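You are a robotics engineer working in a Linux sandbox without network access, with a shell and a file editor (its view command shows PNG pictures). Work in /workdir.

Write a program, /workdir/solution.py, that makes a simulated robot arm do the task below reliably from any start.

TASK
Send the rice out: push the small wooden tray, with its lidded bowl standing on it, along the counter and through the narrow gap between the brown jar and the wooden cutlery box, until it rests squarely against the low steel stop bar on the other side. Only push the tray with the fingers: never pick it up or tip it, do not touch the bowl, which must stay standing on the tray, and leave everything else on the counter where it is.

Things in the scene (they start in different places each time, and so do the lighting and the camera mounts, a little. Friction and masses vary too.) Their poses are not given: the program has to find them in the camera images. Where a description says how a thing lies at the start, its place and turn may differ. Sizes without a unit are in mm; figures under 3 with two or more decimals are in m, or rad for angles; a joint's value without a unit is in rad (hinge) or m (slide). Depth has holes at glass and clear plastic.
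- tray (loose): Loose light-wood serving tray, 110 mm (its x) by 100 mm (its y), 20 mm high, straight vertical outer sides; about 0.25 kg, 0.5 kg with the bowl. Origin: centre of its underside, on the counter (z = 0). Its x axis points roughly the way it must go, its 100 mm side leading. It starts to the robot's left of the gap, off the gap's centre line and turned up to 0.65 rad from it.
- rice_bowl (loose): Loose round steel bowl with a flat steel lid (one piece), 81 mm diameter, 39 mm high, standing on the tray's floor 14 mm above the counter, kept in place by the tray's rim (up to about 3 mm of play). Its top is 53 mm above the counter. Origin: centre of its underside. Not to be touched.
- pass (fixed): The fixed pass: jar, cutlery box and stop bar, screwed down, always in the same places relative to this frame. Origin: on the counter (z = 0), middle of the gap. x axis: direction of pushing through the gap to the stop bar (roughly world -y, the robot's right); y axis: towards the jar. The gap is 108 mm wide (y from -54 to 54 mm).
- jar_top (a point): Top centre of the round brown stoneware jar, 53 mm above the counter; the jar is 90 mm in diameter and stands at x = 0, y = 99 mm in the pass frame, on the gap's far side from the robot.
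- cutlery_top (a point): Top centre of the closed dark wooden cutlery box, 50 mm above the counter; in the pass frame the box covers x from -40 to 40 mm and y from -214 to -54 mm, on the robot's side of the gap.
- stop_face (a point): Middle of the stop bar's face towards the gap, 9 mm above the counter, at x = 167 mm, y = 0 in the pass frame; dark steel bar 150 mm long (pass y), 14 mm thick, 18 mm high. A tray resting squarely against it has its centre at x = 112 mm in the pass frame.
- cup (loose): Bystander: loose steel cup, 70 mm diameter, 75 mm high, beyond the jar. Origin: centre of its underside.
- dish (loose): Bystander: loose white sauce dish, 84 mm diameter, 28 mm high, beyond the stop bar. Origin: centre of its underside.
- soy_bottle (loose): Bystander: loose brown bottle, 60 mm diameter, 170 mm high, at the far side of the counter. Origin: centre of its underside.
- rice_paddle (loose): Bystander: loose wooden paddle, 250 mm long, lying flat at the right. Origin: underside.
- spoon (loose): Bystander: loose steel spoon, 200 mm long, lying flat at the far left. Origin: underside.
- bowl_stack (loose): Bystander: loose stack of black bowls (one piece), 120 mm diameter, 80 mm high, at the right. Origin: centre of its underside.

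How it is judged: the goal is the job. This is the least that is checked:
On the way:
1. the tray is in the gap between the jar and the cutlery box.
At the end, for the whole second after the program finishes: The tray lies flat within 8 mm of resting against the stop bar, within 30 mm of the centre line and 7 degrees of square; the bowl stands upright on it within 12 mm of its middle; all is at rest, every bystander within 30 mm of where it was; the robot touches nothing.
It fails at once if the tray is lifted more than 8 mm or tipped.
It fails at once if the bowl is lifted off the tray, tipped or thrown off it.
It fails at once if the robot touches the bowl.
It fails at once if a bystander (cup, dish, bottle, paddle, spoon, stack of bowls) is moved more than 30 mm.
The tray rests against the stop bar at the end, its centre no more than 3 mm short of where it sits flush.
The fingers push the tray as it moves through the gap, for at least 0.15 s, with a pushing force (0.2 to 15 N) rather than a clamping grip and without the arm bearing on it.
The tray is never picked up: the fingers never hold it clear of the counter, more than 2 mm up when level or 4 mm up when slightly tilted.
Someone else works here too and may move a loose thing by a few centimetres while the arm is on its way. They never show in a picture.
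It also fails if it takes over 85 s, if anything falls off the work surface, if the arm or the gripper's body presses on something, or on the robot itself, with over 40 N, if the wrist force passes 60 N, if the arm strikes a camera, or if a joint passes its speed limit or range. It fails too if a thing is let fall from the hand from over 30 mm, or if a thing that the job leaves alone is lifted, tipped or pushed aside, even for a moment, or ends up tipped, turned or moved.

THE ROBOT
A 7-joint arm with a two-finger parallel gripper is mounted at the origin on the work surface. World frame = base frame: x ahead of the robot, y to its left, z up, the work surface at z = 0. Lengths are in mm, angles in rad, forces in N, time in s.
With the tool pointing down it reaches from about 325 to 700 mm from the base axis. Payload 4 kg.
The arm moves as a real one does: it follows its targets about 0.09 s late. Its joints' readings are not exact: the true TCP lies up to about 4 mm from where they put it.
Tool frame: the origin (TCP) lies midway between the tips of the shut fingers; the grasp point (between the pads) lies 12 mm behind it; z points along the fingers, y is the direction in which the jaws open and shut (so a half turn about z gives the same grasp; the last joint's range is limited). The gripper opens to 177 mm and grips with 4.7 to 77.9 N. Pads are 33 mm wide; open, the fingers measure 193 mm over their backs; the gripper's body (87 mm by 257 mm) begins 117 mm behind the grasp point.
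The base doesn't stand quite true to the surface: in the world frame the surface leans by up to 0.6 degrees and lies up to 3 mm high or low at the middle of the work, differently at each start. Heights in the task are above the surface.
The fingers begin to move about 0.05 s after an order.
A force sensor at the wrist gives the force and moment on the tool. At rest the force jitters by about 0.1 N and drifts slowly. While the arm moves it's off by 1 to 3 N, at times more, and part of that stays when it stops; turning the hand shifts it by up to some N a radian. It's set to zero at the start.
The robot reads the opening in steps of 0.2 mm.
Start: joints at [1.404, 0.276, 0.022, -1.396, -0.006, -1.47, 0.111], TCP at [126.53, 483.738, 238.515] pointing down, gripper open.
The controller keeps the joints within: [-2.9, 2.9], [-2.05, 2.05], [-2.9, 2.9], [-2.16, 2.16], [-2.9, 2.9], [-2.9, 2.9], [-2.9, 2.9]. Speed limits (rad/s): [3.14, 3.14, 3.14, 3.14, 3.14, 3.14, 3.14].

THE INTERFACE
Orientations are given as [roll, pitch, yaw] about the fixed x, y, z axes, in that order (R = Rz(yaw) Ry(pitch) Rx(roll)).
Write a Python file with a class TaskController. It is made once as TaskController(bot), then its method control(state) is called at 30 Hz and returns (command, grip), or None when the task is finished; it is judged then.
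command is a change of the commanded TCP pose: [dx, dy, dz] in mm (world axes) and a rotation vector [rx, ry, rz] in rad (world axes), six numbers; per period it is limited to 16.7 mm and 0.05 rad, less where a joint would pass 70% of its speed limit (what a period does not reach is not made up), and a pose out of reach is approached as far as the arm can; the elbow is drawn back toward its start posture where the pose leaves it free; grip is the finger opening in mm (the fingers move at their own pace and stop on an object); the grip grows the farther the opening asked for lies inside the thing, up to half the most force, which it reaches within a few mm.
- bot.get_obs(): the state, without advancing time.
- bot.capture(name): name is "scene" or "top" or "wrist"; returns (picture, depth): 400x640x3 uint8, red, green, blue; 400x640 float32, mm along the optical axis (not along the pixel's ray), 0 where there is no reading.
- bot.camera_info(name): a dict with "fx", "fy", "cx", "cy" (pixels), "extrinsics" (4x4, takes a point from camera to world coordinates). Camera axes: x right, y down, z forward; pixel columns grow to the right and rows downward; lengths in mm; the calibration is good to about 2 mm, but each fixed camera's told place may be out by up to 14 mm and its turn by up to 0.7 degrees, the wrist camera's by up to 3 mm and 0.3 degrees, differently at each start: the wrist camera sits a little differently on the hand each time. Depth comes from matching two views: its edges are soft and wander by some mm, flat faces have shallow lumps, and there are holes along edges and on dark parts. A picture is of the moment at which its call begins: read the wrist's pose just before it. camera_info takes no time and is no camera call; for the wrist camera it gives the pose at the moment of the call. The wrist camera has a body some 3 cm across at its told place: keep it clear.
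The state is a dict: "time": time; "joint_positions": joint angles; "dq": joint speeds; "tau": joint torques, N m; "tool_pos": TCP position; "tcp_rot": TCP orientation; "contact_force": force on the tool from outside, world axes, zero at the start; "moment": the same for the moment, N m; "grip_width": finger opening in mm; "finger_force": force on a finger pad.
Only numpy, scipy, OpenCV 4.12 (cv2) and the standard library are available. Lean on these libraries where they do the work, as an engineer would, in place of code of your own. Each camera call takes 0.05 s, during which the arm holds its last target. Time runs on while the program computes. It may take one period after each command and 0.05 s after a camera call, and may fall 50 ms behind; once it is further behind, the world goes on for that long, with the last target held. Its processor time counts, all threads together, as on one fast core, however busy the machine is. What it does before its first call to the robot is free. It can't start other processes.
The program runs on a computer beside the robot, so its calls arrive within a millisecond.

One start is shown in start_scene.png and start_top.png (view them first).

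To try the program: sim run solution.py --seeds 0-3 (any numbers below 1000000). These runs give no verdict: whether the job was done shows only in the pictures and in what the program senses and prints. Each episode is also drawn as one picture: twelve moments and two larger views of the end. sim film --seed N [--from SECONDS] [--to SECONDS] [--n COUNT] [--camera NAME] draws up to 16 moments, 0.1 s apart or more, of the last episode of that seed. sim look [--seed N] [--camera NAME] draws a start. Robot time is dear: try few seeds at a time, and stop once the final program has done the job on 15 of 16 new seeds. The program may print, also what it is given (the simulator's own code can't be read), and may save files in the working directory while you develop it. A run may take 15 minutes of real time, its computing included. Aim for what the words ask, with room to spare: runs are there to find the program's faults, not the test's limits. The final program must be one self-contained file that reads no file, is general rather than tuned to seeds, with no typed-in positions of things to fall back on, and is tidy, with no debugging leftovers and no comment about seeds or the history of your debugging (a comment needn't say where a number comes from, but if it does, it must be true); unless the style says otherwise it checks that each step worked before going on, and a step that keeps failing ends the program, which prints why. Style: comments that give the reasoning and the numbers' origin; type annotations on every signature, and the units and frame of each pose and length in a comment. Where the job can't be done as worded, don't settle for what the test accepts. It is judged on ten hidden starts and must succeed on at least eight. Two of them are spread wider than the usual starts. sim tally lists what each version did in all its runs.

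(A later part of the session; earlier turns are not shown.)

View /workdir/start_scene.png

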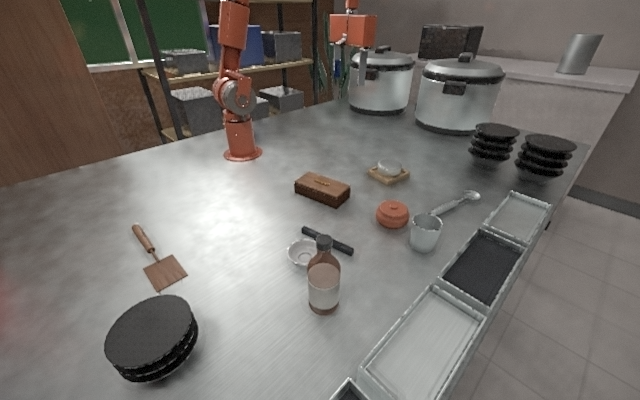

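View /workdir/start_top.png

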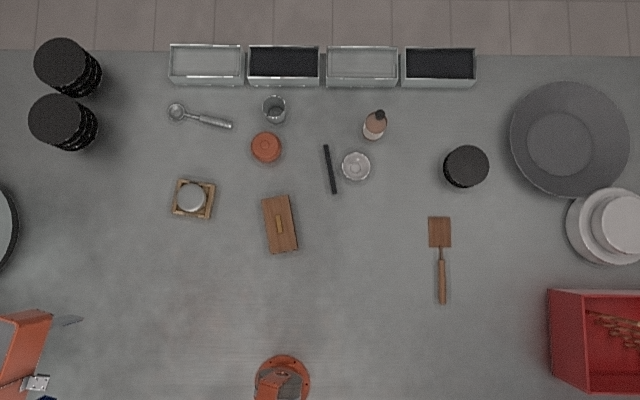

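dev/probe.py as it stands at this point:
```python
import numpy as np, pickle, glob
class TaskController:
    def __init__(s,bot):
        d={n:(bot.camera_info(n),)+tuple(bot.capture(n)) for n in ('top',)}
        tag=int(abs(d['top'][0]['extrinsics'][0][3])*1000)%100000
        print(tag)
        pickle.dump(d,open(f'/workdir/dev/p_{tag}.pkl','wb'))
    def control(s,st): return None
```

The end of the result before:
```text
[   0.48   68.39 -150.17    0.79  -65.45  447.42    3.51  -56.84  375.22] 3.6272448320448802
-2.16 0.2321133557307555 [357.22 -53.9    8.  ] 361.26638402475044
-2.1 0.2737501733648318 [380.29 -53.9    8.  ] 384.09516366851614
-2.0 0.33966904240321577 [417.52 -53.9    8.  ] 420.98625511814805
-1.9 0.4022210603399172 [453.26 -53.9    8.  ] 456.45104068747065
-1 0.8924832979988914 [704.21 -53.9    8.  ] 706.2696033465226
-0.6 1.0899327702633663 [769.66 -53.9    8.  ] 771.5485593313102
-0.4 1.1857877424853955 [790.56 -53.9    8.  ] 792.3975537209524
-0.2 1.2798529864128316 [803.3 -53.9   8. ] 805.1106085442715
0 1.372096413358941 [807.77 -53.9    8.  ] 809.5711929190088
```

```bash
cd /workdir; cat > solution.py <<'E'
"""Push the tray, bowl and all, through the gap of the pass and up to the stop bar.

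The two fingers, held apart, push on one side of the tray. Such a two-point push carries the
tray as if it were fixed to the hand, provided that it turns and sidles only gently. A shortest
path search strings together gentle pushes on any of the four sides until the tray is lined up
with the gap; the wrist camera steers each push, and the wrist force tells when the bar is met.

Units are mm, rad, N and s. A pose is [x, y, heading] in the plane of the counter. Frames: world
(the robot's base), pass and tray (as in the task), hand (at the TCP, x towards the wrist camera).
A height is measured from the counter; z is in the world frame.
"""
from __future__ import annotations

from dataclasses import dataclass
from typing import Any, Generator, Optional

import cv2
import numpy as np
from scipy import ndimage, sparse
from scipy.optimize import least_squares
from scipy.sparse.csgraph import dijkstra
from scipy.spatial.transform import Rotation

Array = np.ndarray
Command = tuple[Array, float]
Steps = Generator[Command, None, Any]

# Sizes from the task, mm.
TRAY_HALF = np.array([55.0, 50.0])      # tray frame
TRAY_TOP = 20.0
BOWL_RADIUS, BOWL_TOP = 40.5, 53.0
JAR_CENTRE = np.array([0.0, 99.0])      # pass frame
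JAR_RADIUS, JAR_TOP = 45.0, 53.0
BOX_POSE = np.array([0.0, -134.0, 0.0])  # pass frame
BOX_HALF, BOX_TOP = np.array([40.0, 80.0]), 50.0
BAR_POSE = np.array([174.0, 0.0, 0.0])  # pass frame
BAR_HALF, BAR_TOP = np.array([7.0, 75.0]), 18.0
GAP_HALF = 54.0
DOCKED_X = 112.0                        # pass frame: the tray's centre when flush with the bar
MOUTH_X = -BOX_HALF[0] - TRAY_HALF[0]   # pass frame: its centre when its front reaches the box

# The hand, mm in the hand frame.
FINGER_HALF_WIDTH, FINGER_THICKNESS = 16.5, 8.0
OPENING = 70.0          # 86 mm over the backs: well within the tray's 100 mm side and the gap
BODY_HALF = np.array([43.5, 128.5])
CAMERA_AHEAD = 68.0     # the wrist camera's told place along the hand's x

# Heights of the TCP, mm.
PUSH_HEIGHT = 8.0       # 3 mm of camera error still clears the counter and leaves 9 mm of rim
HOVER_HEIGHT = 75.0     # 22 mm above the bowl, the jar and the box
LOOK_HEIGHT = 150.0     # the wrist camera sees about 170 mm of counter ahead and behind
SURVEY_HEIGHT = 205.0   # 35 mm above the bottle, the tallest thing in the work area
TALL = 115.0            # things above this can meet the gripper's body (137 mm up in a push)

# The arm. A fit to logged joint angles puts the reach at pushing height at 361 to 809 mm.
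REACH = (372.0, 775.0)  # mm from the base axis
WRIST_RANGE = 2.7       # rad; the last joint stops at 2.9
WRIST_OFFSET = 0.1      # rad; last joint = bearing of the TCP - yaw + this, to about 0.1
PERIOD, LAG = 1 / 30, 0.09  # s

# Pushing.
STANDOFF = 12.0         # mm between fingers and tray on the way down
FINGER_SPAN = (OPENING + FINGER_THICKNESS) / 2  # mm from the hand's middle to each contact
FRICTION_RADIUS = float(np.hypot(*TRAY_HALF))   # mm; worst case: all weight on the corners
JAM_FORCE = 12.0        # N; sliding 0.5 kg takes under 5 N, and the task allows 15 N
TOUCH_FORCE = 4.0       # N; above the 1 to 3 N that the sensor is off by in motion
MAX_PUSHES = 9
TIME_LIMIT = 85.0       # s

# The height map: world x and y of its first cell (mm), its cell (mm) and its size (cells).
MAP_ORIGIN, MAP_CELL, MAP_SHAPE = np.array([240.0, -500.0]), 4.0, (175, 280)


class Failure(Exception):
    """The job cannot go on; the message says why."""


# ---------------------------------------------------------------- plane geometry

def wrap(angle: Array | float) -> Array | float:
    return (angle + np.pi) % (2 * np.pi) - np.pi


def place(pose: Array, points: Array) -> Array:
    """Take points (..., 2), mm, from the frame of pose (..., 3) to the frame it is given in."""
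    cos, sin = np.cos(pose[..., 2]), np.sin(pose[..., 2])
    x, y = points[..., 0], points[..., 1]
    return np.stack([pose[..., 0] + cos * x - sin * y, pose[..., 1] + sin * x + cos * y], -1)


def compose(outer: Array, inner: Array) -> Array:
    """Take a pose (..., 3) from the frame of outer to the frame that outer is given in."""
    heading = outer[..., 2] + inner[..., 2]
    return np.concatenate([place(outer, inner), heading[..., None]], -1)


def invert(pose: Array) -> Array:
    return compose(np.array([0.0, 0.0, -pose[2]]), np.array([-pose[0], -pose[1], 0.0]))


def relative(frame: Array, pose: Array) -> Array:
    """The pose as seen from the frame, both given in the same frame."""
    seen = compose(invert(frame), pose)
    seen[2] = wrap(seen[2])
    return seen


def corners(half: Array) -> Array:
    return half * np.array([[1, 1], [-1, 1], [-1, -1], [1, -1]])


def outline(half: Array, spacing: float) -> Array:
    """Points round a rectangle, at most spacing mm apart, in its own frame."""
    ends = corners(half)
    return np.concatenate([
        np.linspace(a, b, int(np.ceil(np.linalg.norm(b - a) / spacing)), endpoint=False)
        for a, b in zip(ends, np.roll(ends, -1, 0))])


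def circle(centre: Array, radius: float) -> Array:
    angles = np.linspace(0, 2 * np.pi, 24, endpoint=False)
    return centre + radius * np.stack([np.cos(angles), np.sin(angles)], -1)


def rectangle_distance(points: Array, half: Array) -> Array:
    """Signed distance, mm, to a rectangle from points in its own frame."""
    beyond = np.abs(points) - half
    return np.linalg.norm(np.maximum(beyond, 0), axis=-1) + np.minimum(beyond.max(-1), 0)


def pass_distance(points: Array) -> Array:
    """Signed distance, mm, to the jar or the box from points in the pass frame."""
    return np.minimum(np.linalg.norm(points - JAR_CENTRE, axis=-1) - JAR_RADIUS,
                      rectangle_distance(points - BOX_POSE[:2], BOX_HALF))


# ---------------------------------------------------------------- seeing

class View:
    """One picture with its depth, turned into heights above the counter."""

    def __init__(self, info: dict[str, Any], picture: Array, depth: Array) -> None:
        self.focal = np.array([info["fx"], info["fy"]])     # pixels
        self.centre = np.array([info["cx"], info["cy"]])    # pixels
        to_world = np.asarray(info["extrinsics"], float)
        self.turn, self.eye = to_world[:3, :3], to_world[:3, 3]
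        self.depth = cv2.medianBlur(depth, 3)               # mm; closes the one-pixel holes
        rows, cols = np.indices(depth.shape, np.float32)
        rays = np.dstack([(cols - self.centre[0]) / self.focal[0],
                          (rows - self.centre[1]) / self.focal[1], np.ones_like(rows)])
        self.points = cv2.transform((rays * self.depth[..., None]).astype(np.float32),
                                    to_world[:3])           # mm, world
        self.plane = self._fit_counter()
        self.height = self.points[..., 2] - self.counter_z(self.points)
        # Wood and stoneware are far redder than blue; steel is neither, in light or in shade.
        self.colour = picture.astype(np.float32)
        self.warmth = self.colour[..., 0] - self.colour[..., 2]

    def _fit_counter(self) -> Array:
        """The counter as z = a x + b y + c (world), from ever closer sets of points."""
        points = self.points[::6, ::6][self.depth[::6, ::6] > 0].astype(float)
        points = points[(np.abs(points[:, 2]) < 40) & on_map(to_cells(points))]
        if len(points) < 200:
            raise Failure("the camera does not see the counter")
        plane = np.array([0.0, 0.0, np.median(points[:, 2])])
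        design = np.c_[points[:, :2], np.ones(len(points))]
        for band in (12.0, 6.0, 4.0, 3.0):
            near = np.abs(design @ plane - points[:, 2]) < band
            plane = np.linalg.lstsq(design[near], points[near, 2], rcond=None)[0]
        return plane

    def counter_z(self, points: Array) -> Array:
        """World z of the counter under world points."""
        return self.plane[0] * points[..., 0] + self.plane[1] * points[..., 1] + self.plane[2]

    def pixels(self, points: Array, height: Array | float) -> Array:
        """Column and row of world points (..., 2) at a height above the counter."""
        z = self.counter_z(points) + height
        seen = (np.concatenate([points, z[..., None]], -1) - self.eye) @ self.turn
        return seen[..., :2] / np.maximum(seen[..., 2:], 1.0) * self.focal + self.centre

    def sample(self, image: Array, points: Array, height: Array | float) -> Array:
        """The image's values at world points (n, m, 2); NaN outside the picture."""
        return cv2.remap(image.astype(np.float32, copy=False),
                         self.pixels(points, height).astype(np.float32), None,
                         cv2.INTER_LINEAR, borderValue=np.nan)

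    def without_hand(self) -> Array:
        """Mask of pixels with depth, less the hand and the smear of depth round its edges."""
        # The fingertips lie 240 mm along the wrist camera's axis; all else is farther off.
        hand = ((self.depth > 0) & (self.depth < 255)).astype(np.uint8)
        return (self.depth > 0) & (cv2.dilate(hand, np.ones((21, 21), np.uint8)) == 0)

    def covering(self, solids: list[tuple[Array, float]]) -> Array:
        """Mask of upright prisms (world outline, height) and the smear round their edges."""
        mask = np.zeros(self.depth.shape, np.uint8)
        for base, top in solids:
            ends = np.concatenate([self.pixels(base, 0.0), self.pixels(base, top)])
            cv2.fillConvexPoly(mask, cv2.convexHull(np.round(ends).astype(np.int32)), 1)
        return cv2.dilate(mask, np.ones((11, 11), np.uint8)) > 0


def to_cells(points: Array) -> Array:
    """Fractional map indices of world points."""
    return (points[..., :2] - MAP_ORIGIN) / MAP_CELL


def on_map(cells: Array) -> Array:
    return np.all((cells >= 0) & (cells <= np.array(MAP_SHAPE) - 1), -1)


def rasterise(points: Array, values: Array) -> Array:
    """The largest value in each cell of the map; -inf in cells without a world point."""
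    cells = to_cells(points)
    inside = on_map(cells)
    grid = np.full(MAP_SHAPE, -np.inf, np.float32)
    np.maximum.at(grid, tuple(np.round(cells[inside]).astype(int).T),
                  values[inside].astype(np.float32))
    return grid


def map_points() -> Array:
    """World x and y of every cell of the map."""
    return MAP_ORIGIN + MAP_CELL * np.stack(np.indices(MAP_SHAPE), -1)


def features(height: Array, warm: Array) -> Array:
    """What templates are matched on; shape counts for more than colour, which glare can fade."""
    return np.dstack([np.clip(height, 0, 70) / 50, 0.5 * np.clip(warm, 0, 1)]).astype(np.float32)


def tray_template(points: Array) -> tuple[Array, Array]:
    """Features at points in the tray frame, and the mask of those that count."""
    edge = rectangle_distance(points, TRAY_HALF)
    bowl = np.linalg.norm(points, axis=-1) < BOWL_RADIUS
    return features(np.where(bowl, BOWL_TOP, (edge < 0) * TRAY_TOP), (edge < 0) & ~bowl), edge < 16


def pass_template(points: Array) -> tuple[Array, Array]:
    """Features at points in the pass frame, and the mask of those that count."""
    posts = pass_distance(points)
    bar = rectangle_distance(points - BAR_POSE[:2], BAR_HALF)
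    return (features((posts < 0) * BOX_TOP + (bar < 0) * BAR_TOP, posts < 0),
            np.minimum(posts, bar) < 16)


def match(view: View, use: Array, template: Any, radius: float,
          headings: Array) -> tuple[Array, float]:
    """World pose, to one cell, at which a template fits the view best, and its rms misfit."""
    points = view.points[use]
    # Light wood has a red - blue of over 0.12 of the sum of its colours, steel under 0.03.
    warm = (view.warmth[use] / (view.colour[use].sum(-1) + 1) - 0.03) / 0.09
    seen = features(rasterise(points, view.height[use]), rasterise(points, warm))
    pad = int(radius / MAP_CELL)
    seen = cv2.copyMakeBorder(seen, pad, pad, pad, pad, cv2.BORDER_CONSTANT)
    offsets = (np.stack(np.indices((2 * pad + 1,) * 2), -1) - pad) * MAP_CELL
    best = (np.zeros(3), np.inf)
    for heading in headings:
        model, mask = template(place(np.array([0.0, 0.0, -heading]), offsets))
        misfit = cv2.matchTemplate(seen, model, cv2.TM_SQDIFF, mask=mask.astype(np.uint8))
        cell = np.unravel_index(np.argmin(misfit), misfit.shape)
        rms = float(np.sqrt(max(misfit[cell], 0) / mask.sum()))
        if rms < best[1]:
            best = (np.r_[MAP_ORIGIN + MAP_CELL * np.array(cell), heading], rms)
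    return best


def fit_rectangle(view: View, guess: Array, half: Array, top: float,
                  windows: tuple[float, ...]) -> tuple[Array, Array]:
    """Refine a wooden block's world pose on its outline in the colour picture.

    Depth edges wander by some mm, colour edges do not. Each window is how far (mm) an edge is
    looked for in one round. Returns the pose and, for the sides facing +x, +y, -x and -y of the
    block, the share of the side that was found within 1.2 mm of the fit.
    """
    count, step = 24, 0.5   # probes on a side; mm between samples across it
    sides = np.repeat(np.arange(4), count)
    normals = np.round(np.stack([np.cos(sides * np.pi / 2), np.sin(sides * np.pi / 2)], -1))
    along = np.tile(np.linspace(-0.92, 0.92, count), 4)[:, None]
    probes = (normals + along * normals[:, ::-1]) * half    # block frame
    reach = np.abs(normals) @ half
    pose, agreed = guess.copy(), np.zeros(len(sides), bool)
    for window in windows:
        # Where the camera sees a side's face, the outline is that face's lower edge.
        facing = normals @ place(invert(pose), view.eye[:2]) > reach
        level = np.where(facing, 0.0, top)[:, None]
        across = np.arange(-window - 3, window + 3 + step, step)
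        lines = place(pose, probes[:, None] + across[:, None] * normals[:, None])
        profile = view.sample(view.warmth, lines, level)
        usable = np.isfinite(profile).all(1)
        drop = -ndimage.gaussian_filter1d(np.nan_to_num(profile), 2.0, axis=1, order=1)
        # The outermost strong drop: those farther in are the grain, the rim's inside or the bowl.
        strong = (drop == ndimage.maximum_filter1d(drop, 5, axis=1)) & (
            drop >= 0.5 * drop.max(1, keepdims=True))
        peak = len(across) - 1 - np.argmax(strong[:, ::-1], 1)
        usable &= (peak > 0) & (peak < len(across) - 1)
        peak = np.clip(peak, 1, len(across) - 2)
        before, at, after = (drop[np.arange(len(peak)), peak + k] for k in (-1, 0, 1))
        offset = across[peak] + step * (before - after) / np.minimum(
            2 * (before - 2 * at + after), -1e-6)
        edges = probes + offset[:, None] * normals
        # A true edge has bare counter beyond it, not a finger, the bowl or a neighbour.
        beyond = place(pose, (edges + 7.0 * normals)[:, None])
        usable &= (view.sample(view.height, beyond, level)[:, 0] < 0.6 * top) & (at > 1.0)
        if usable.sum() < 6:
            return pose, np.zeros(4)
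        edges = place(pose, edges)

        def misses(trial: Array) -> Array:
            return np.sum(place(invert(trial), edges) * normals, 1) - reach

        # A slight pull towards the guess holds whatever a partly hidden outline leaves open.
        pose = least_squares(
            lambda trial: np.r_[misses(trial)[usable], (trial - guess) * [0.15, 0.15, 5.0]],
            pose, loss="soft_l1", f_scale=0.5, x_scale=[1.0, 1.0, 0.02], max_nfev=25).x
        agreed = usable & (np.abs(misses(pose)) < 1.2)
    return pose, agreed.reshape(4, count).mean(1)


def find_tray(view: View, pass_pose: Array) -> Optional[Array]:
    """The tray's world pose from a wrist picture taken above it, wherever it now lies."""
    rough, misfit = match(view, view.without_hand(), tray_template, 100.0,
                          pass_pose[2] + np.linspace(-0.8, 0.8, 17))
    # 110 by 100 mm is nearly square: only the outline tells which way round it lies.
    other = rough - [0, 0, np.sign(rough[2] - pass_pose[2] + 1e-9) * np.pi / 2]
    fits = [fit_rectangle(view, guess, TRAY_HALF, TRAY_TOP, (9.0, 4.0, 2.0))
            for guess in (rough, other)]
    pose, found = max(fits, key=lambda fit: fit[1].mean())
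    return pose if misfit < 0.35 and found.mean() > 0.45 else None


class Bystanders:
    """Height map (world frame) of everything on the counter but the tray and the pass."""

    def __init__(self) -> None:
        self.heights = np.zeros(MAP_SHAPE, np.float32)

    def update(self, view: View, use: Array, pass_pose: Array, tray: Array, noise: float,
               correction: Array = np.zeros(3)) -> None:
        """Overwrite what the view shows, ignoring heights under noise (mm).

        The poses are in the world as the view has it; correction takes that to the true world.
        """
        known = view.covering([
            (place(tray, corners(TRAY_HALF)), TRAY_TOP),
            (circle(tray[:2], BOWL_RADIUS + 3), BOWL_TOP),
            (place(pass_pose, circle(JAR_CENTRE, JAR_RADIUS)), JAR_TOP),
            (place(compose(pass_pose, BOX_POSE), corners(BOX_HALF)), BOX_TOP),
            (place(compose(pass_pose, BAR_POSE), corners(BAR_HALF)), BAR_TOP)])
        height = cv2.medianBlur(view.height.astype(np.float32), 5)
        # Anything far above the bottle is the robot itself.
        use = use & (view.height < 250) & (~known | (height > BOWL_TOP + 20))
        seen = rasterise(place(correction, view.points[use]),
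                         np.where(height > noise, view.height, 0.0)[use])
        self.heights = np.where(np.isfinite(seen), seen, self.heights)

    def occupied(self, above: float) -> Array:
        """Cells with something above a height; specks of under 4 cells are depth noise."""
        labels, _ = ndimage.label(self.heights > above, np.ones((3, 3)))
        return (labels > 0) & (np.bincount(labels.ravel())[labels] >= 4)

    def distance(self, points: Array, above: float) -> Array:
        """Distance, mm, from world points (n, m, 2) to the nearest thing above a height."""
        field = cv2.distanceTransform((~self.occupied(above)).astype(np.uint8),
                                      cv2.DIST_L2, cv2.DIST_MASK_PRECISE)
        field = np.minimum(field, 1e3) * MAP_CELL
        return ndimage.map_coordinates(field, np.moveaxis(to_cells(points), -1, 0),
                                       order=1, mode="nearest")

    def tallest_near(self, start: Array, end: Array, radius: float) -> float:
        """Height of the tallest thing within radius (mm) of a line between world points."""
        offsets, line = map_points() - start[:2], end[:2] - start[:2]
        share = np.clip(offsets @ line / max(line @ line, 1.0), 0, 1)
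        near = np.linalg.norm(offsets - share[..., None] * line, axis=-1) < radius
        return float(self.heights[near & self.occupied(0.0)].max(initial=0.0))


# ---------------------------------------------------------------- planning

@dataclass(frozen=True)
class Side:
    """A side of the tray to push on."""
    direction: float    # rad, tray frame: the way the push goes
    depth: float        # mm from this side to the tray's centre
    edge: int           # this side's index in fit_rectangle's result
    flip: float         # rad: the hand's yaw less the direction of the push

    def hand(self, gap: float = 0.0) -> Array:
        """The hand's pose in the tray frame with the fingers gap mm off this side."""
        back = self.depth + FINGER_HALF_WIDTH + gap
        return np.array([-back * np.cos(self.direction), -back * np.sin(self.direction),
                         self.direction + self.flip])


# The camera leads, and so sees all of the tray, except in a push towards the base: the last
# joint cannot turn that far, so there the hand is the other way round and sees the near edge only.
SIDES = (Side(0.0, TRAY_HALF[0], 2, 0.0), Side(np.pi / 2, TRAY_HALF[1], 3, 0.0),
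         Side(np.pi, TRAY_HALF[0], 0, 0.0), Side(-np.pi / 2, TRAY_HALF[1], 1, np.pi))
REAR = SIDES[0]


def turn_limits(side: Side, sidle: Array | float, share: float) -> tuple[Array, Array]:
    """The least and most turn (rad per mm) at which both fingers stay in touch with the tray.

    sidle is the tray's sideways motion per mm forward. With friction on the counter taken as an
    ellipsoid (force along the motion, moment FRICTION_RADIUS^2 times the turn), the line of the
    pushing force meets the side at FRICTION_RADIUS^2 * turn + depth * sidle from its middle.
    That must lie between the fingers; share is how much of their span may be used.
    """
    room, used = share * FINGER_SPAN, side.depth * sidle
    return (-room - used) / FRICTION_RADIUS ** 2, (room - used) / FRICTION_RADIUS ** 2


class Planner:
    """Cheapest chain of gentle pushes on a lattice of tray poses in the pass frame."""

    XS = np.arange(-560.0, -89.0, 10.0)     # mm
    YS = np.arange(-280.0, 281.0, 10.0)     # mm
    HEADINGS = np.arange(-12, 13) * 0.08    # rad
    LINED_UP_X = -130.0     # mm; leaves a straight run of 35 mm to settle before the box
    NEW_PUSH = 300.0        # cost of setting the fingers down, in mm: about 6 s of pushing
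    SIDLE = 0.21            # sideways mm per mm forward; needs that much friction at the fingers

    def __init__(self, pass_pose: Array) -> None:
        self.pass_pose = pass_pose      # world
        self.poses = np.stack(np.meshgrid(self.XS, self.YS, self.HEADINGS, indexing="ij"), -1)
        self.shape = self.poses.shape[:3]
        self.size = int(np.prod(self.shape))
        self.moves = [self._moves(side) for side in SIDES]

    def _moves(self, side: Side) -> tuple[Array, Array, Array]:
        """Every lattice step that a push on this side can make: from, to, and its cost in mm."""
        index = np.arange(self.size).reshape(self.shape)
        padded = np.pad(index, 3, constant_values=-1)
        starts, ends, costs = [], [], []
        for di, dj, dk in np.ndindex(7, 7, 5):
            shift, turn = 10.0 * np.array([di - 3, dj - 3]), 0.08 * (dk - 2)
            course = self.HEADINGS + turn / 2 + side.direction
            ahead, aside = place(np.c_[np.zeros((len(course), 2)), -course], shift).T
            forward = np.maximum(ahead, 1.0)
            least, most = turn_limits(side, aside / forward, 0.8)
            gentle = ((ahead > 9) & (np.abs(aside) <= self.SIDLE * ahead)
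                      & (least <= turn / forward) & (turn / forward <= most))
            target = padded[di:, dj:, dk + 1:][:self.shape[0], :self.shape[1], :self.shape[2]]
            ok = gentle & (target >= 0)
            # Squared terms spread the turning and sidling thinly over the whole push.
            cost = forward + (8 * aside ** 2 + (120 * turn) ** 2) / forward
            starts.append(index[ok])
            ends.append(target[ok])
            costs.append(np.broadcast_to(cost, self.shape)[ok])
        return np.concatenate(starts), np.concatenate(ends), np.concatenate(costs)

    def _room(self, poses: Array, shape: Array, others: Bystanders) -> Array:
        """Clearance, mm, of a shape's points at poses (n, 3) in the pass frame."""
        points = place(poses[:, None].astype(np.float32), shape.astype(np.float32))
        loose = others.distance(place(self.pass_pose, points), 0.0) - MAP_CELL
        return np.minimum(pass_distance(points), loose).min(1)

    def _hand_cost(self, hands: Array, others: Bystanders) -> Array:
        """Extra cost per mm with the hand at poses (n, 3) in the pass frame; inf if ruled out."""
        fingers = np.array([[x, y] for x in (-FINGER_HALF_WIDTH, 0.0, FINGER_HALF_WIDTH)
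                            for y in (-FINGER_SPAN, FINGER_SPAN)])
        room = self._room(hands, fingers, others) - FINGER_THICKNESS / 2
        world = compose(self.pass_pose, hands)
        spine = np.c_[np.zeros(5), np.linspace(-105.0, 105.0, 5)]
        body = others.distance(place(world[:, None], spine), TALL).min(1) - 62.0
        radius = np.hypot(world[:, 0], world[:, 1])
        wrist = np.arctan2(world[:, 1], world[:, 0]) - world[:, 2] + WRIST_OFFSET
        possible = ((room > 5) & (body > 0) & (np.abs(wrist) < WRIST_RANGE)
                    & (radius > REACH[0]) & (radius < REACH[1]))
        stretch = np.maximum(radius - 700, 0) / 75
        return np.where(possible, crowding(room) + stretch, np.inf)

    def plan(self, tray: Array, others: Bystanders) -> list[tuple[Side, Array]]:
        """Pushes (side, tray poses in the pass frame) that line up a tray at a pass-frame pose."""
        poses, n = self.poses.reshape(-1, 3), self.size
        misses = np.abs(poses - tray) / [10.0, 10.0, 0.08]
        start = int(np.argmin(misses.sum(1)))
        if misses[start].max() > 1:
            raise Failure("the tray lies outside the area from which it can be brought to the gap")
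        room = self._room(poses, outline(TRAY_HALF, 19.0), others)
        # A tray that starts close to something may stay as close while it is worked free.
        tray_cost = np.where(room >= min(5.0, room[start] - 1), crowding(room), np.inf)
        # Nodes: a layer of poses with the hand raised, then a layer for each side.
        every = np.arange(n)
        links = []
        for layer, (side, (a, b, cost)) in enumerate(zip(SIDES, self.moves), 1):
            pushing = tray_cost + self._hand_cost(compose(poses, side.hand()), others)
            landing = pushing + self._hand_cost(compose(poses, side.hand(STANDOFF)), others)
            links += [(a + layer * n, b + layer * n, cost * (1 + (pushing[a] + pushing[b]) / 2)),
                      (every, every + layer * n, self.NEW_PUSH + 20 * landing),
                      (every + layer * n, every, np.ones(n))]
        a, b, cost = (np.concatenate(part) for part in zip(*links))
        ok = np.isfinite(cost)
        graph = sparse.csr_matrix((cost[ok], (a[ok], b[ok])), shape=(5 * n, 5 * n))
        total, previous = dijkstra(graph, indices=start, return_predecessors=True)
        # Lining up earlier than need be is worth a detour, up to 40 mm more of straight run.
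        goals = np.flatnonzero((poses[:, 1] == 0) & (poses[:, 2] == 0)
                               & (np.abs(poses[:, 0] - self.LINED_UP_X + 20) <= 20))
        totals = total[goals + n] + 2 * poses[goals, 0]
        if not np.isfinite(totals.min()):
            raise Failure("no chain of pushes brings the tray to the gap without disturbing things")
        nodes = [goals[np.argmin(totals)] + n]
        while nodes[-1] != start:
            nodes.append(previous[nodes[-1]])
        layers, cells = np.divmod(nodes[::-1], n)
        runs = np.split(np.arange(len(nodes)), np.flatnonzero(np.diff(layers)) + 1)
        return [(SIDES[layers[run[0]] - 1], poses[cells[run]]) for run in runs if layers[run[0]]]


def crowding(room: Array) -> Array:
    """Extra cost per mm of passing with a clearance of room mm: none from 25 mm on."""
    return (np.maximum(25.0 - room, 0) / 8) ** 2


def steer(side: Side, path: Array, tray: Array) -> tuple[Array, float]:
    """The tray's motion per mm of push (tray frame) to follow a path, and the mm of path left.

    The path (n, 3) and the tray's pose are in the pass frame.
    """
    legs = np.diff(path, axis=0)
    lengths = np.linalg.norm(legs[:, :2], axis=1)
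    shares = np.sum((tray - path[:-1])[:, :2] * legs[:, :2], 1) / lengths ** 2
    nearest = path[:-1] + np.clip(shares, 0, 1)[:, None] * legs
    leg = int(np.argmin(np.linalg.norm((nearest - tray)[:, :2], axis=1)))
    left = lengths[leg:].sum() - shares[leg] * lengths[leg]
    # Follow the path's own motion, and let any error die away over 15 mm of travel.
    error = path[leg] + shares[leg] * legs[leg] - tray
    wanted = legs[leg] / lengths[leg] + error / 15.0
    ahead, aside = place(np.array([0.0, 0.0, -tray[2] - side.direction]), wanted)
    sidle = np.clip(aside / max(ahead, 0.5), -0.3, 0.3)
    turn = np.clip(wanted[2], *turn_limits(side, sidle, 1.0))
    return np.r_[place(np.array([0.0, 0.0, side.direction]), np.array([1.0, sidle])), turn], left


# ---------------------------------------------------------------- moving

class Arm:
    """Moves the hand, pointing down, and keeps account of the target it has been given."""

    def __init__(self, bot: Any) -> None:
        self.bot = bot
        self.state: dict[str, Any] = bot.get_obs()
        self.pose, self.z = self.measured()     # the target: world pose and world z
        self.trail: list[Array] = []            # time and world pose of the recent targets

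    def measured(self) -> tuple[Array, float]:
        """The hand's world pose and z by the joints' readings."""
        position = self.state["tool_pos"]
        return np.r_[position[:2], self.state["tcp_rot"][2]], float(position[2])

    def force(self) -> Array:
        """Force on the hand, N, world axes."""
        return np.array(self.state["contact_force"], float)

    def step(self, pose: Array, z: float) -> Steps:
        """Spend one period moving the target to a world pose and z."""
        change = pose - self.pose
        self.pose, self.z, rise = pose, z, z - self.z
        self.trail = self.trail[-20:] + [np.r_[self.state["time"] + PERIOD, pose]]
        yield np.array([change[0], change[1], rise, 0.0, 0.0, change[2]]), OPENING

    def pending(self) -> Array:
        """The part of the target's motion (world) that the lagging arm has yet to make."""
        trail = np.array(self.trail)
        when = self.state["time"] - LAG
        return self.pose - [np.interp(when, trail[:, 0], column) for column in trail[:, 1:].T]

    def settle(self) -> Steps:
        """Wait for the arm to stop, then count from where it is, so that errors do not add up."""
        for _ in range(9):
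            yield from self.step(self.pose, self.z)
        self.pose, self.z = self.measured()
        self.trail = [np.r_[self.state["time"], self.pose]]

    def glide(self, pose: Array, z: float, speed: float = 300.0, limit: float = np.inf) -> Steps:
        """Move smoothly to a world pose and z at up to speed mm/s and 1.3 rad/s.

        Stops and returns False if the force changes by more than limit N.
        """
        start, start_z, rest = self.pose, self.z, self.force()
        distance = np.linalg.norm(np.r_[(pose - start)[:2], z - start_z])
        # The cosine profile peaks at pi/2 times its mean speed; short moves keep under 1.2 m/s^2.
        duration = max(np.pi / 2 * max(distance / speed, abs(pose[2] - start[2]) / 1.3),
                       np.pi * np.sqrt(distance / 2400))
        for phase in np.linspace(0, np.pi, int(duration / PERIOD) + 2)[1:]:
            share = (1 - np.cos(phase)) / 2
            yield from self.step(start + share * (pose - start), start_z + share * (z - start_z))
            if np.linalg.norm(self.force() - rest) > limit:
                return False
        return True


class TaskController:
    def __init__(self, bot: Any) -> None:
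        # The lattice does not depend on the scene, so it is built before the clock starts.
        self.planner = Planner(np.zeros(3))
        self.bot = bot
        self.arm = Arm(bot)
        self.others = Bystanders()
        self.pass_pose = np.zeros(3)    # world; found by survey()
        self.tray = np.zeros(3)         # world; the latest sighting
        self.view: Optional[View] = None    # the latest wrist picture
        self.steps = self.job()

    def control(self, state: dict[str, Any]) -> Optional[Command]:
        self.arm.state = state
        return next(self.steps, None)

    def job(self) -> Steps:
        try:
            yield from self.survey()
            yield from self.bring_to_bar()
            print("Done: the tray rests against the stop bar.")
        except Failure as failure:
            print(f"Stopped: {failure}.")

    def bring_to_bar(self) -> Steps:
        """Look, plan and make one push, over and over: no push relies on the one before."""
        trouble = "it was never lined up"
        for _ in range(MAX_PUSHES):
            yield from self.look_at_tray()
            tray = relative(self.pass_pose, self.tray)
            if is_docked(tray):
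                return
            # The longest push, with the moves before and after it, takes about 18 s.
            if self.arm.state["time"] > TIME_LIMIT - 18:
                raise Failure(f"no time is left for another push; {trouble}")
            self.check_lane(tray)
            side, path, last = self.next_push(tray)
            trouble = yield from self.push(side, path, last)
            if trouble:
                print(f"Push broken off: {trouble}.")
            trouble = trouble or "the last push left it short of the bar"
        raise Failure(f"the tray is not at the bar after {MAX_PUSHES} pushes; {trouble}")

    # ---- looking

    def picture(self) -> View:
        self.arm.state = self.bot.get_obs()
        info = self.bot.camera_info("wrist")
        self.view = View(info, *self.bot.capture("wrist"))
        return self.view

    def z_at(self, pose: Array, height: float) -> float:
        """World z of a height above the counter at a world pose."""
        return height + (float(self.view.counter_z(pose)) if self.view else 0.0)

    def travel(self, pose: Array, height: float) -> Steps:
        """Go to a world pose and height, over whatever stands on the way, and come to rest."""
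        arm = self.arm
        # The fingers lie within 46 mm of the TCP; the body, 129 mm higher, then clears all.
        safe = self.z_at(pose, max(HOVER_HEIGHT, self.others.tallest_near(arm.pose, pose, 70) + 25))
        z = self.z_at(pose, height)
        if arm.z < safe - 5:
            yield from arm.glide(arm.pose, safe)
        yield from arm.glide(pose, max(z, safe))
        if z < safe:
            yield from arm.glide(pose, z)
        yield from arm.settle()
        if np.any(np.abs(arm.pose - pose) > [8.0, 8.0, 0.05]):
            raise Failure("the arm cannot reach the place it was sent to")

    def camera_over(self, point: Array, yaw: float, height: float) -> Steps:
        """Put the wrist camera above a world point, or as near as reach and bystanders allow."""
        pose = compose(np.r_[point[:2], yaw], np.array([-CAMERA_AHEAD, 0.0, 0.0]))
        radius = np.linalg.norm(pose[:2])
        pose[:2] *= np.clip(radius, REACH[0], 740.0) / radius
        yield from self.travel(pose, max(height, self.others.tallest_near(pose, pose, 70) + 25))

    def survey(self) -> Steps:
        """Find everything roughly from the top camera, then the pass exactly from the wrist."""
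        for _ in range(3):
            top = View(self.bot.camera_info("top"), *self.bot.capture("top"))
            use = (top.depth > 0) & (top.height < 250)
            rough, pass_misfit = match(top, use, pass_template, 240.0,
                                       -np.pi / 2 + np.linspace(-0.6, 0.6, 21))
            tray, tray_misfit = match(top, use, tray_template, 100.0,
                                      rough[2] + np.linspace(-0.8, 0.8, 9))
            if max(pass_misfit, tray_misfit) < 0.4:
                break
        else:
            raise Failure("the top camera does not show both the pass and the tray")
        # From above the box only its top edges show, and its 160 mm length gives the heading.
        # The hand has the yaw of the final push, so the wrist camera's mounting error is the
        # same for the gap as for the tray, and cancels.
        spot = np.array([20.0, -90.0])  # pass frame
        yield from self.camera_over(place(rough, spot), rough[2], SURVEY_HEIGHT)
        wide = self.picture()
        self.pass_pose, _ = match(wide, wide.without_hand(), pass_template, 240.0,
                                  rough[2] + np.linspace(-0.09, 0.09, 7))
        self.refine_pass(wide)
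        correction = compose(self.pass_pose, invert(rough))
        self.tray = compose(correction, tray)
        # The noise floors: the top camera's depth is 1.2 m away, the wrist's a third of that.
        self.others.update(top, use, rough, tray, 12.0, correction)
        self.others.update(wide, wide.without_hand() & ~wide.covering(
            [(circle(self.tray[:2], 130.0), BOWL_TOP)]), self.pass_pose, self.tray, 4.0)
        yield from self.camera_over(place(self.pass_pose, spot), self.pass_pose[2], HOVER_HEIGHT)
        self.refine_pass(self.picture())
        self.planner.pass_pose = self.pass_pose

    def refine_pass(self, view: View) -> None:
        box, found = fit_rectangle(view, compose(self.pass_pose, BOX_POSE), BOX_HALF, BOX_TOP,
                                   (9.0, 4.0, 2.0))
        if min(found[0] + found[2], found[1] + found[3]) < 0.6:
            raise Failure("the wrist camera cannot make out the cutlery box")
        self.pass_pose = compose(box, invert(BOX_POSE))

    def look_at_tray(self) -> Steps:
        """Find the tray and its neighbours afresh: someone may have moved them."""
        first = abs(relative(self.arm.pose, self.tray)[1]) > 60
        yaw = self.pass_pose[2] if first else self.arm.pose[2]
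        for height in (LOOK_HEIGHT, SURVEY_HEIGHT, LOOK_HEIGHT):
            yield from self.camera_over(self.tray, yaw, height)
            view = self.picture()
            tray = find_tray(view, self.pass_pose)
            if tray is not None:
                self.tray = tray
                self.others.update(view, view.without_hand(), self.pass_pose, tray, 4.0)
                return
        raise Failure("the wrist camera cannot find the tray with the bowl on it")

    def check_lane(self, tray: Array) -> None:
        """Give up if a bystander is in the way of the run to the bar: it may not be moved."""
        cells = place(invert(self.pass_pose), map_points())
        x, y = cells[..., 0], np.abs(cells[..., 1])
        ahead = x > max(tray[0], MOUTH_X) + TRAY_HALF[0]
        lane = ahead & (x < DOCKED_X + TRAY_HALF[0] - MAP_CELL) & (y < TRAY_HALF[1] - MAP_CELL / 2)
        if np.sum(lane & self.others.occupied(0.0)) >= 4:
            raise Failure("a bystander stands between the gap and the stop bar, where the tray "
                          "has to go, and it may not be moved")
        body_end = DOCKED_X + REAR.hand()[0] + BODY_HALF[0]
        swept = (x > MOUTH_X) & (x < body_end + MAP_CELL) & (y < BODY_HALF[1] + MAP_CELL)
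        if np.any(swept & self.others.occupied(TALL)):
            raise Failure("a tall bystander stands where the gripper's body has to pass")

    # ---- pushing

    def next_push(self, tray: Array) -> tuple[Side, Array, bool]:
        """The side to push on, the tray's path (pass frame), and whether it ends at the bar."""
        end = np.array([[DOCKED_X, 0.0, 0.0]])
        if tray[0] > MOUTH_X or (tray[0] > Planner.LINED_UP_X and gap_margin(tray) > 2):
            return REAR, np.r_[[[tray[0] - 10, 0.0, 0.0]], end], True
        pushes = self.planner.plan(tray, self.others)
        side, path = pushes[0]
        return (side, np.r_[path, end], True) if len(pushes) == 1 else (side, path, False)

    def push(self, side: Side, path: Array, last: bool) -> Steps:
        """Make one push and draw the fingers back. Returns what went wrong, or None."""
        trouble = yield from self.set_down(side)
        if trouble:
            return trouble
        rest = self.arm.force()
        trouble = yield from self.follow(side, path, last, rest)
        if last and not trouble:
            trouble = yield from self.dock()
        # Rising while in touch would drag the tray's edge up.
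        yield from self.arm.glide(compose(self.arm.pose, self.forward(side, -7.0)), self.arm.z)
        yield from self.arm.glide(self.arm.pose, self.z_at(self.arm.pose, HOVER_HEIGHT))
        return trouble

    @staticmethod
    def forward(side: Side, distance: float) -> Array:
        """A move of the hand by distance mm the way it pushes, in the hand frame."""
        return np.array([distance * np.cos(side.flip), 0.0, 0.0])

    def sight(self, side: Side, guess: Array, window: float) -> Optional[Array]:
        """The tray's world pose from a new picture, if the pushed side is within window mm."""
        tray, found = fit_rectangle(self.picture(), guess, TRAY_HALF, TRAY_TOP, (window, 2.0))
        # With the camera leading, a tray that has moved sideways must not pass on one edge.
        enough = found[side.edge] > 0.2 and (side.flip or found.sum() - found[side.edge] > 0.5)
        return tray if enough else None

    def set_down(self, side: Side) -> Steps:
        """Lower the fingers beside the tray, checking on the way that it is still there."""
        arm = self.arm
        yield from self.travel(compose(self.tray, side.hand(STANDOFF)), HOVER_HEIGHT)
        for height, speed in ((TRAY_TOP + 10, 150.0), (PUSH_HEIGHT, 50.0)):
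            tray = self.sight(side, self.tray, 7.0)
            if tray is None or np.linalg.norm((tray - self.tray)[:2]) > 8:
                return "the tray is not where it was a moment ago"
            self.tray = tray
            pose = compose(tray, side.hand(STANDOFF))
            if not (yield from arm.glide(pose, self.z_at(pose, height), speed, 2 * TOUCH_FORCE)):
                yield from arm.glide(arm.pose, self.z_at(pose, HOVER_HEIGHT))
                return "the fingers met something on the way down"
            yield from arm.settle()
        return None

    def follow(self, side: Side, path: Array, last: bool, rest: Array) -> Steps:
        """Push the tray along a path (pass frame); rest is the force read before contact."""
        arm = self.arm
        touch = compose(self.tray, side.hand())
        yield from arm.glide(touch, self.z_at(touch, PUSH_HEIGHT), 40.0, JAM_FORCE)
        held = invert(side.hand())      # the tray's pose in the hand frame
        hand_error = np.zeros(3)        # world: where the hand settles less its target
        speed, blind, tick = 10.0, 0, 0
        while True:
            if tick % 6 == 0:
                arm.state = self.bot.get_obs()
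                hand, _ = arm.measured()
                hand_error = hand + arm.pending() - arm.pose
                tray = self.sight(side, compose(hand, held), 5.0)
                blind = blind + 1 if tray is None else 0
                if blind >= 3:
                    return "the camera lost the tray"
                if tray is not None:
                    self.tray = tray
                    # Beyond this the fingers would near the tray's corner or the gap's sides.
                    if np.any(np.abs(relative(compose(tray, side.hand()), hand)) > [8, 8, 0.1]):
                        return "the tray slipped on the fingers"
                    # Both fingers touch, so only the place in the hand changes, not the heading.
                    held[:2] += 0.7 * (relative(hand, tray) - held)[:2]
            tick += 1
            tray = relative(self.pass_pose, compose(arm.pose + hand_error, held))
            motion, left = steer(side, path, tray)
            # The last push stops 6 mm short of the bar, more than any error in seeing it.
            left -= 6.0 if last else 0.0
            if left < 0.3:
                return None
            if np.linalg.norm((arm.force() - rest)[:2]) > JAM_FORCE:
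                return "the tray caught on something"
            entering = last and MOUTH_X - 35 < tray[0] < MOUTH_X + 50
            if last and MOUTH_X - 4 < tray[0] < MOUTH_X and gap_margin(tray) < 1.0:
                return "the tray is not lined up well enough to enter the gap"
            speed = min(speed + 5.0, 40.0 if entering else 65.0, 10.0 + 4 * left)
            pose = compose(compose(compose(arm.pose, held), motion * speed * PERIOD), invert(held))
            rise = np.clip(self.z_at(pose, PUSH_HEIGHT) - arm.z, -0.1, 0.1)
            yield from arm.step(pose, arm.z + rise)

    def dock(self) -> Steps:
        """Creep on until the force rises above that of sliding: the tray is then on the bar."""
        arm, speed = self.arm, 8.0      # mm/s; the arm runs on for 1 mm after it is stopped
        along = np.array([np.cos(self.pass_pose[2]), np.sin(self.pass_pose[2]), 0.0])
        resistance = []
        for _ in range(int(13.0 / speed / PERIOD)):
            yield from arm.step(compose(arm.pose, self.forward(REAR, speed * PERIOD)), arm.z)
            resistance.append(-arm.force() @ along)
            if resistance[-1] > np.median(resistance[:10]) + TOUCH_FORCE:
                return None
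        return "the stop bar was not felt where it should be"


def gap_margin(tray: Array) -> float:
    """Room, mm, that the front corners of a tray (pass frame) have to the gap's nearer side."""
    return float(GAP_HALF - np.abs(place(tray, corners(TRAY_HALF)[[0, 3]])[:, 1]).max())


def is_docked(tray: Array) -> bool:
    """Whether a tray (pass frame) is on the bar, with room to spare on the task's limits."""
    return bool(tray[0] > DOCKED_X - 2.0 and abs(tray[1]) < 15 and abs(tray[2]) < 0.05)
E
cat > dev/t1.py <<'E'
import sys,time,pickle;sys.path.insert(0,'.')
from solution import *
np.set_printoptions(precision=2,suppress=True,linewidth=150)
tags=dict(zip([0,1,4,5,6,7,8,9,12,15,22,27],[78932,61587,61308,65652,97885,40364,91571,79293,62744,65048,59570,61655]))
t=time.process_time();pl=Planner(np.zeros(3));print(time.process_time()-t,[len(m[0]) for m in pl.moves])
ims=[]
for s,tag in tags.items():
    t=time.process_time()
    top=View(*pickle.load(open(f'dev/p_{tag}.pkl','rb'))['top']);use=(top.depth>0)&(top.height<250)
    r,m=match(top,use,pass_template,240.,-np.pi/2+np.linspace(-.6,.6,21))
    tr,m2=match(top,use,tray_template,100.,r[2]+np.linspace(-.8,.8,9))
    o=Bystanders();o.update(top,use,r,tr,12.)
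    tall=place(invert(r),map_points()[o.occupied(140)]);tall=tall[np.linalg.norm(tall,axis=1)<400]
    t1=time.process_time();pl.pass_pose=r
    try:P=pl.plan(relative(r,tr),o)
    except Failure as f:P=[];print(f)
    print(s,r,round(m,2),tr,round(m2,2),'rel',relative(r,tr),'bottle',tall.mean(0),tall.min(0),'t %.2f %.2f'%(t1-t,time.process_time()-t1))
    for sd,p in P:print('   ',SIDES.index(sd),p[0],p[-1],len(p))
    im=cv2.resize((o.occupied(0)*120).astype('u1'),None,fx=2,fy=2,interpolation=0);im=cv2.cvtColor(im,cv2.COLOR_GRAY2BGR)
    def poly(pts,c):cv2.polylines(im,[(to_cells(place(r,pts))[:,::-1]*2).astype('i4')],True,c)
    poly(circle(JAR_CENTRE,45),(0,0,255));poly(place(BOX_POSE,corners(BOX_HALF)),(0,0,255));poly(place(BAR_POSE,corners(BAR_HALF)),(0,0,255))
    for sd,p in P:
        for q in p:poly(place(q,corners(TRAY_HALF)),[(0,255,0),(255,255,0),(0,255,255),(255,0,255)][SIDES.index(sd)])
    ims.append(im[::-1,::-1])
cv2.imwrite('dev/a.png',np.vstack([np.hstack(ims[i:i+3]) for i in range(0,12,3)]))
E
python3 dev/t1.py
```

View /workdir/dev/a.png

```text
0.24896374600000004 [749672, 746734, 749672, 746734]
0 [ 612.   -112.     -1.81] 0.27 [588.   208.    -1.61] 0.23 rel [-305.12  -99.38    0.2 ] bottle [81.34 25.88] [70.02 15.13] t 0.54 1.30
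    1 [-310.   -100.      0.24] [-320.    -70.      0.32] 2
    0 [-320.    -70.      0.32] [-150.    0.    0.] 9
1 [584.   -40.    -1.27] 0.25 [516.   172.    -1.47] 0.2 rel [-222.63   -2.31   -0.2 ] bottle [216.43 146.8 ] [203.13 132.6 ] t 0.56 1.42
    0 [-220.      0.     -0.24] [-150.    0.    0.] 4
4 [576.   -84.    -1.75] 0.25 [516.   176.    -2.15] 0.21 rel [-245.06 -105.58   -0.4 ] bottle [117.46 152.27] [103.02 135.25] t 0.58 1.27
    1 [-250.  -110.    -0.4] [-210.      0.     -0.08] 5
    0 [-210.      0.     -0.08] [-170.    0.    0.] 3
5 [548.     4.    -1.63] 0.25 [416.   164.    -1.63] 0.21 rel [-151.8  -141.36    0.  ] bottle [227.1  198.23] [216.32 185.84] t 0.55 1.35
    1 [-150. -140.    0.] [-170.    0.    0.] 6
    0 [-170.    0.    0.] [-170.    0.    0.] 1
6 [ 508.   -160.     -1.57] 0.23 [460.   160.    -1.57] 0.21 rel [-320.  -48.    0.] bottle [ 54.15 275.71] [ 44. 264.] t 0.50 1.48
    0 [-320.  -50.    0.] [-150.    0.    0.] 8
7 [592.   -92.    -1.69] 0.27 [500.   324.    -1.09] 0.24 rel [-401.99 -141.14    0.6 ] bottle [124.23 176.71] [111.42 159.72] t 0.56 1.22
    0 [-400.   -140.      0.64] [-170.    0.    0.] 10
8 [520.   -56.    -1.39] 0.24 [676.   108.    -1.99] 0.22 rel [-133.42  182.84   -0.6 ] bottle [264.68 176.01] [251.18 163.1 ] t 0.59 1.47
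    2 [-130.    180.     -0.64] [-170.    200.     -0.48] 3
    3 [-170.    200.     -0.48] [-190.    0.    0.] 8
    0 [-190.    0.    0.] [-170.    0.    0.] 2
9 [592.   -16.    -1.39] 0.27 [628.   152.    -1.19] 0.25 rel [-158.84   65.5     0.2 ] bottle [252.01 154.63] [235.08 140.92] t 0.54 1.41
    3 [-160.     70.      0.24] [-160.    0.    0.] 4
    0 [-160.    0.    0.] [-160.    0.    0.] 1
12 [564.    48.    -1.69] 0.26 [428.   276.    -1.29] 0.22 rel [-210.08 -162.32    0.4 ] bottle [162.76 236.86] [152.37 224.08] t 0.56 1.26
    1 [-210.  -160.     0.4] [-220.    0.    0.] 7
    0 [-220.    0.    0.] [-170.    0.    0.] 3
15 [560.   -32.    -1.75] 0.25 [620.    96.    -1.75] 0.21 rel [-136.67   36.11    0.  ] bottle [149.26 231.74] [136.63 217.19] t 0.59 1.30
    3 [-140.   40.    0.] [-140.    0.    0.] 3
    0 [-140.    0.    0.] [-140.    0.    0.] 1
22 [540.   -60.    -1.45] 0.23 [568.   300.    -0.85] 0.24 rel [-354.06   70.9     0.6 ] bottle [234.12 191.51] [219.97 180.65] t 0.50 1.39
    3 [-350.     70.      0.64] [-300.   -10.     0.4] 4
    0 [-300.   -10.     0.4] [-170.    0.    0.] 6
27 [576.    40.    -1.57] 0.24 [644.   196.    -1.17] 0.23 rel [-156.    68.     0.4] bottle [217.68 205.81] [208. 196.] t 0.52 1.25
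    2 [-160.    70.     0.4] [-270.      0.      0.24] 5
    0 [-270.      0.      0.24] [-170.    0.    0.] 5
```

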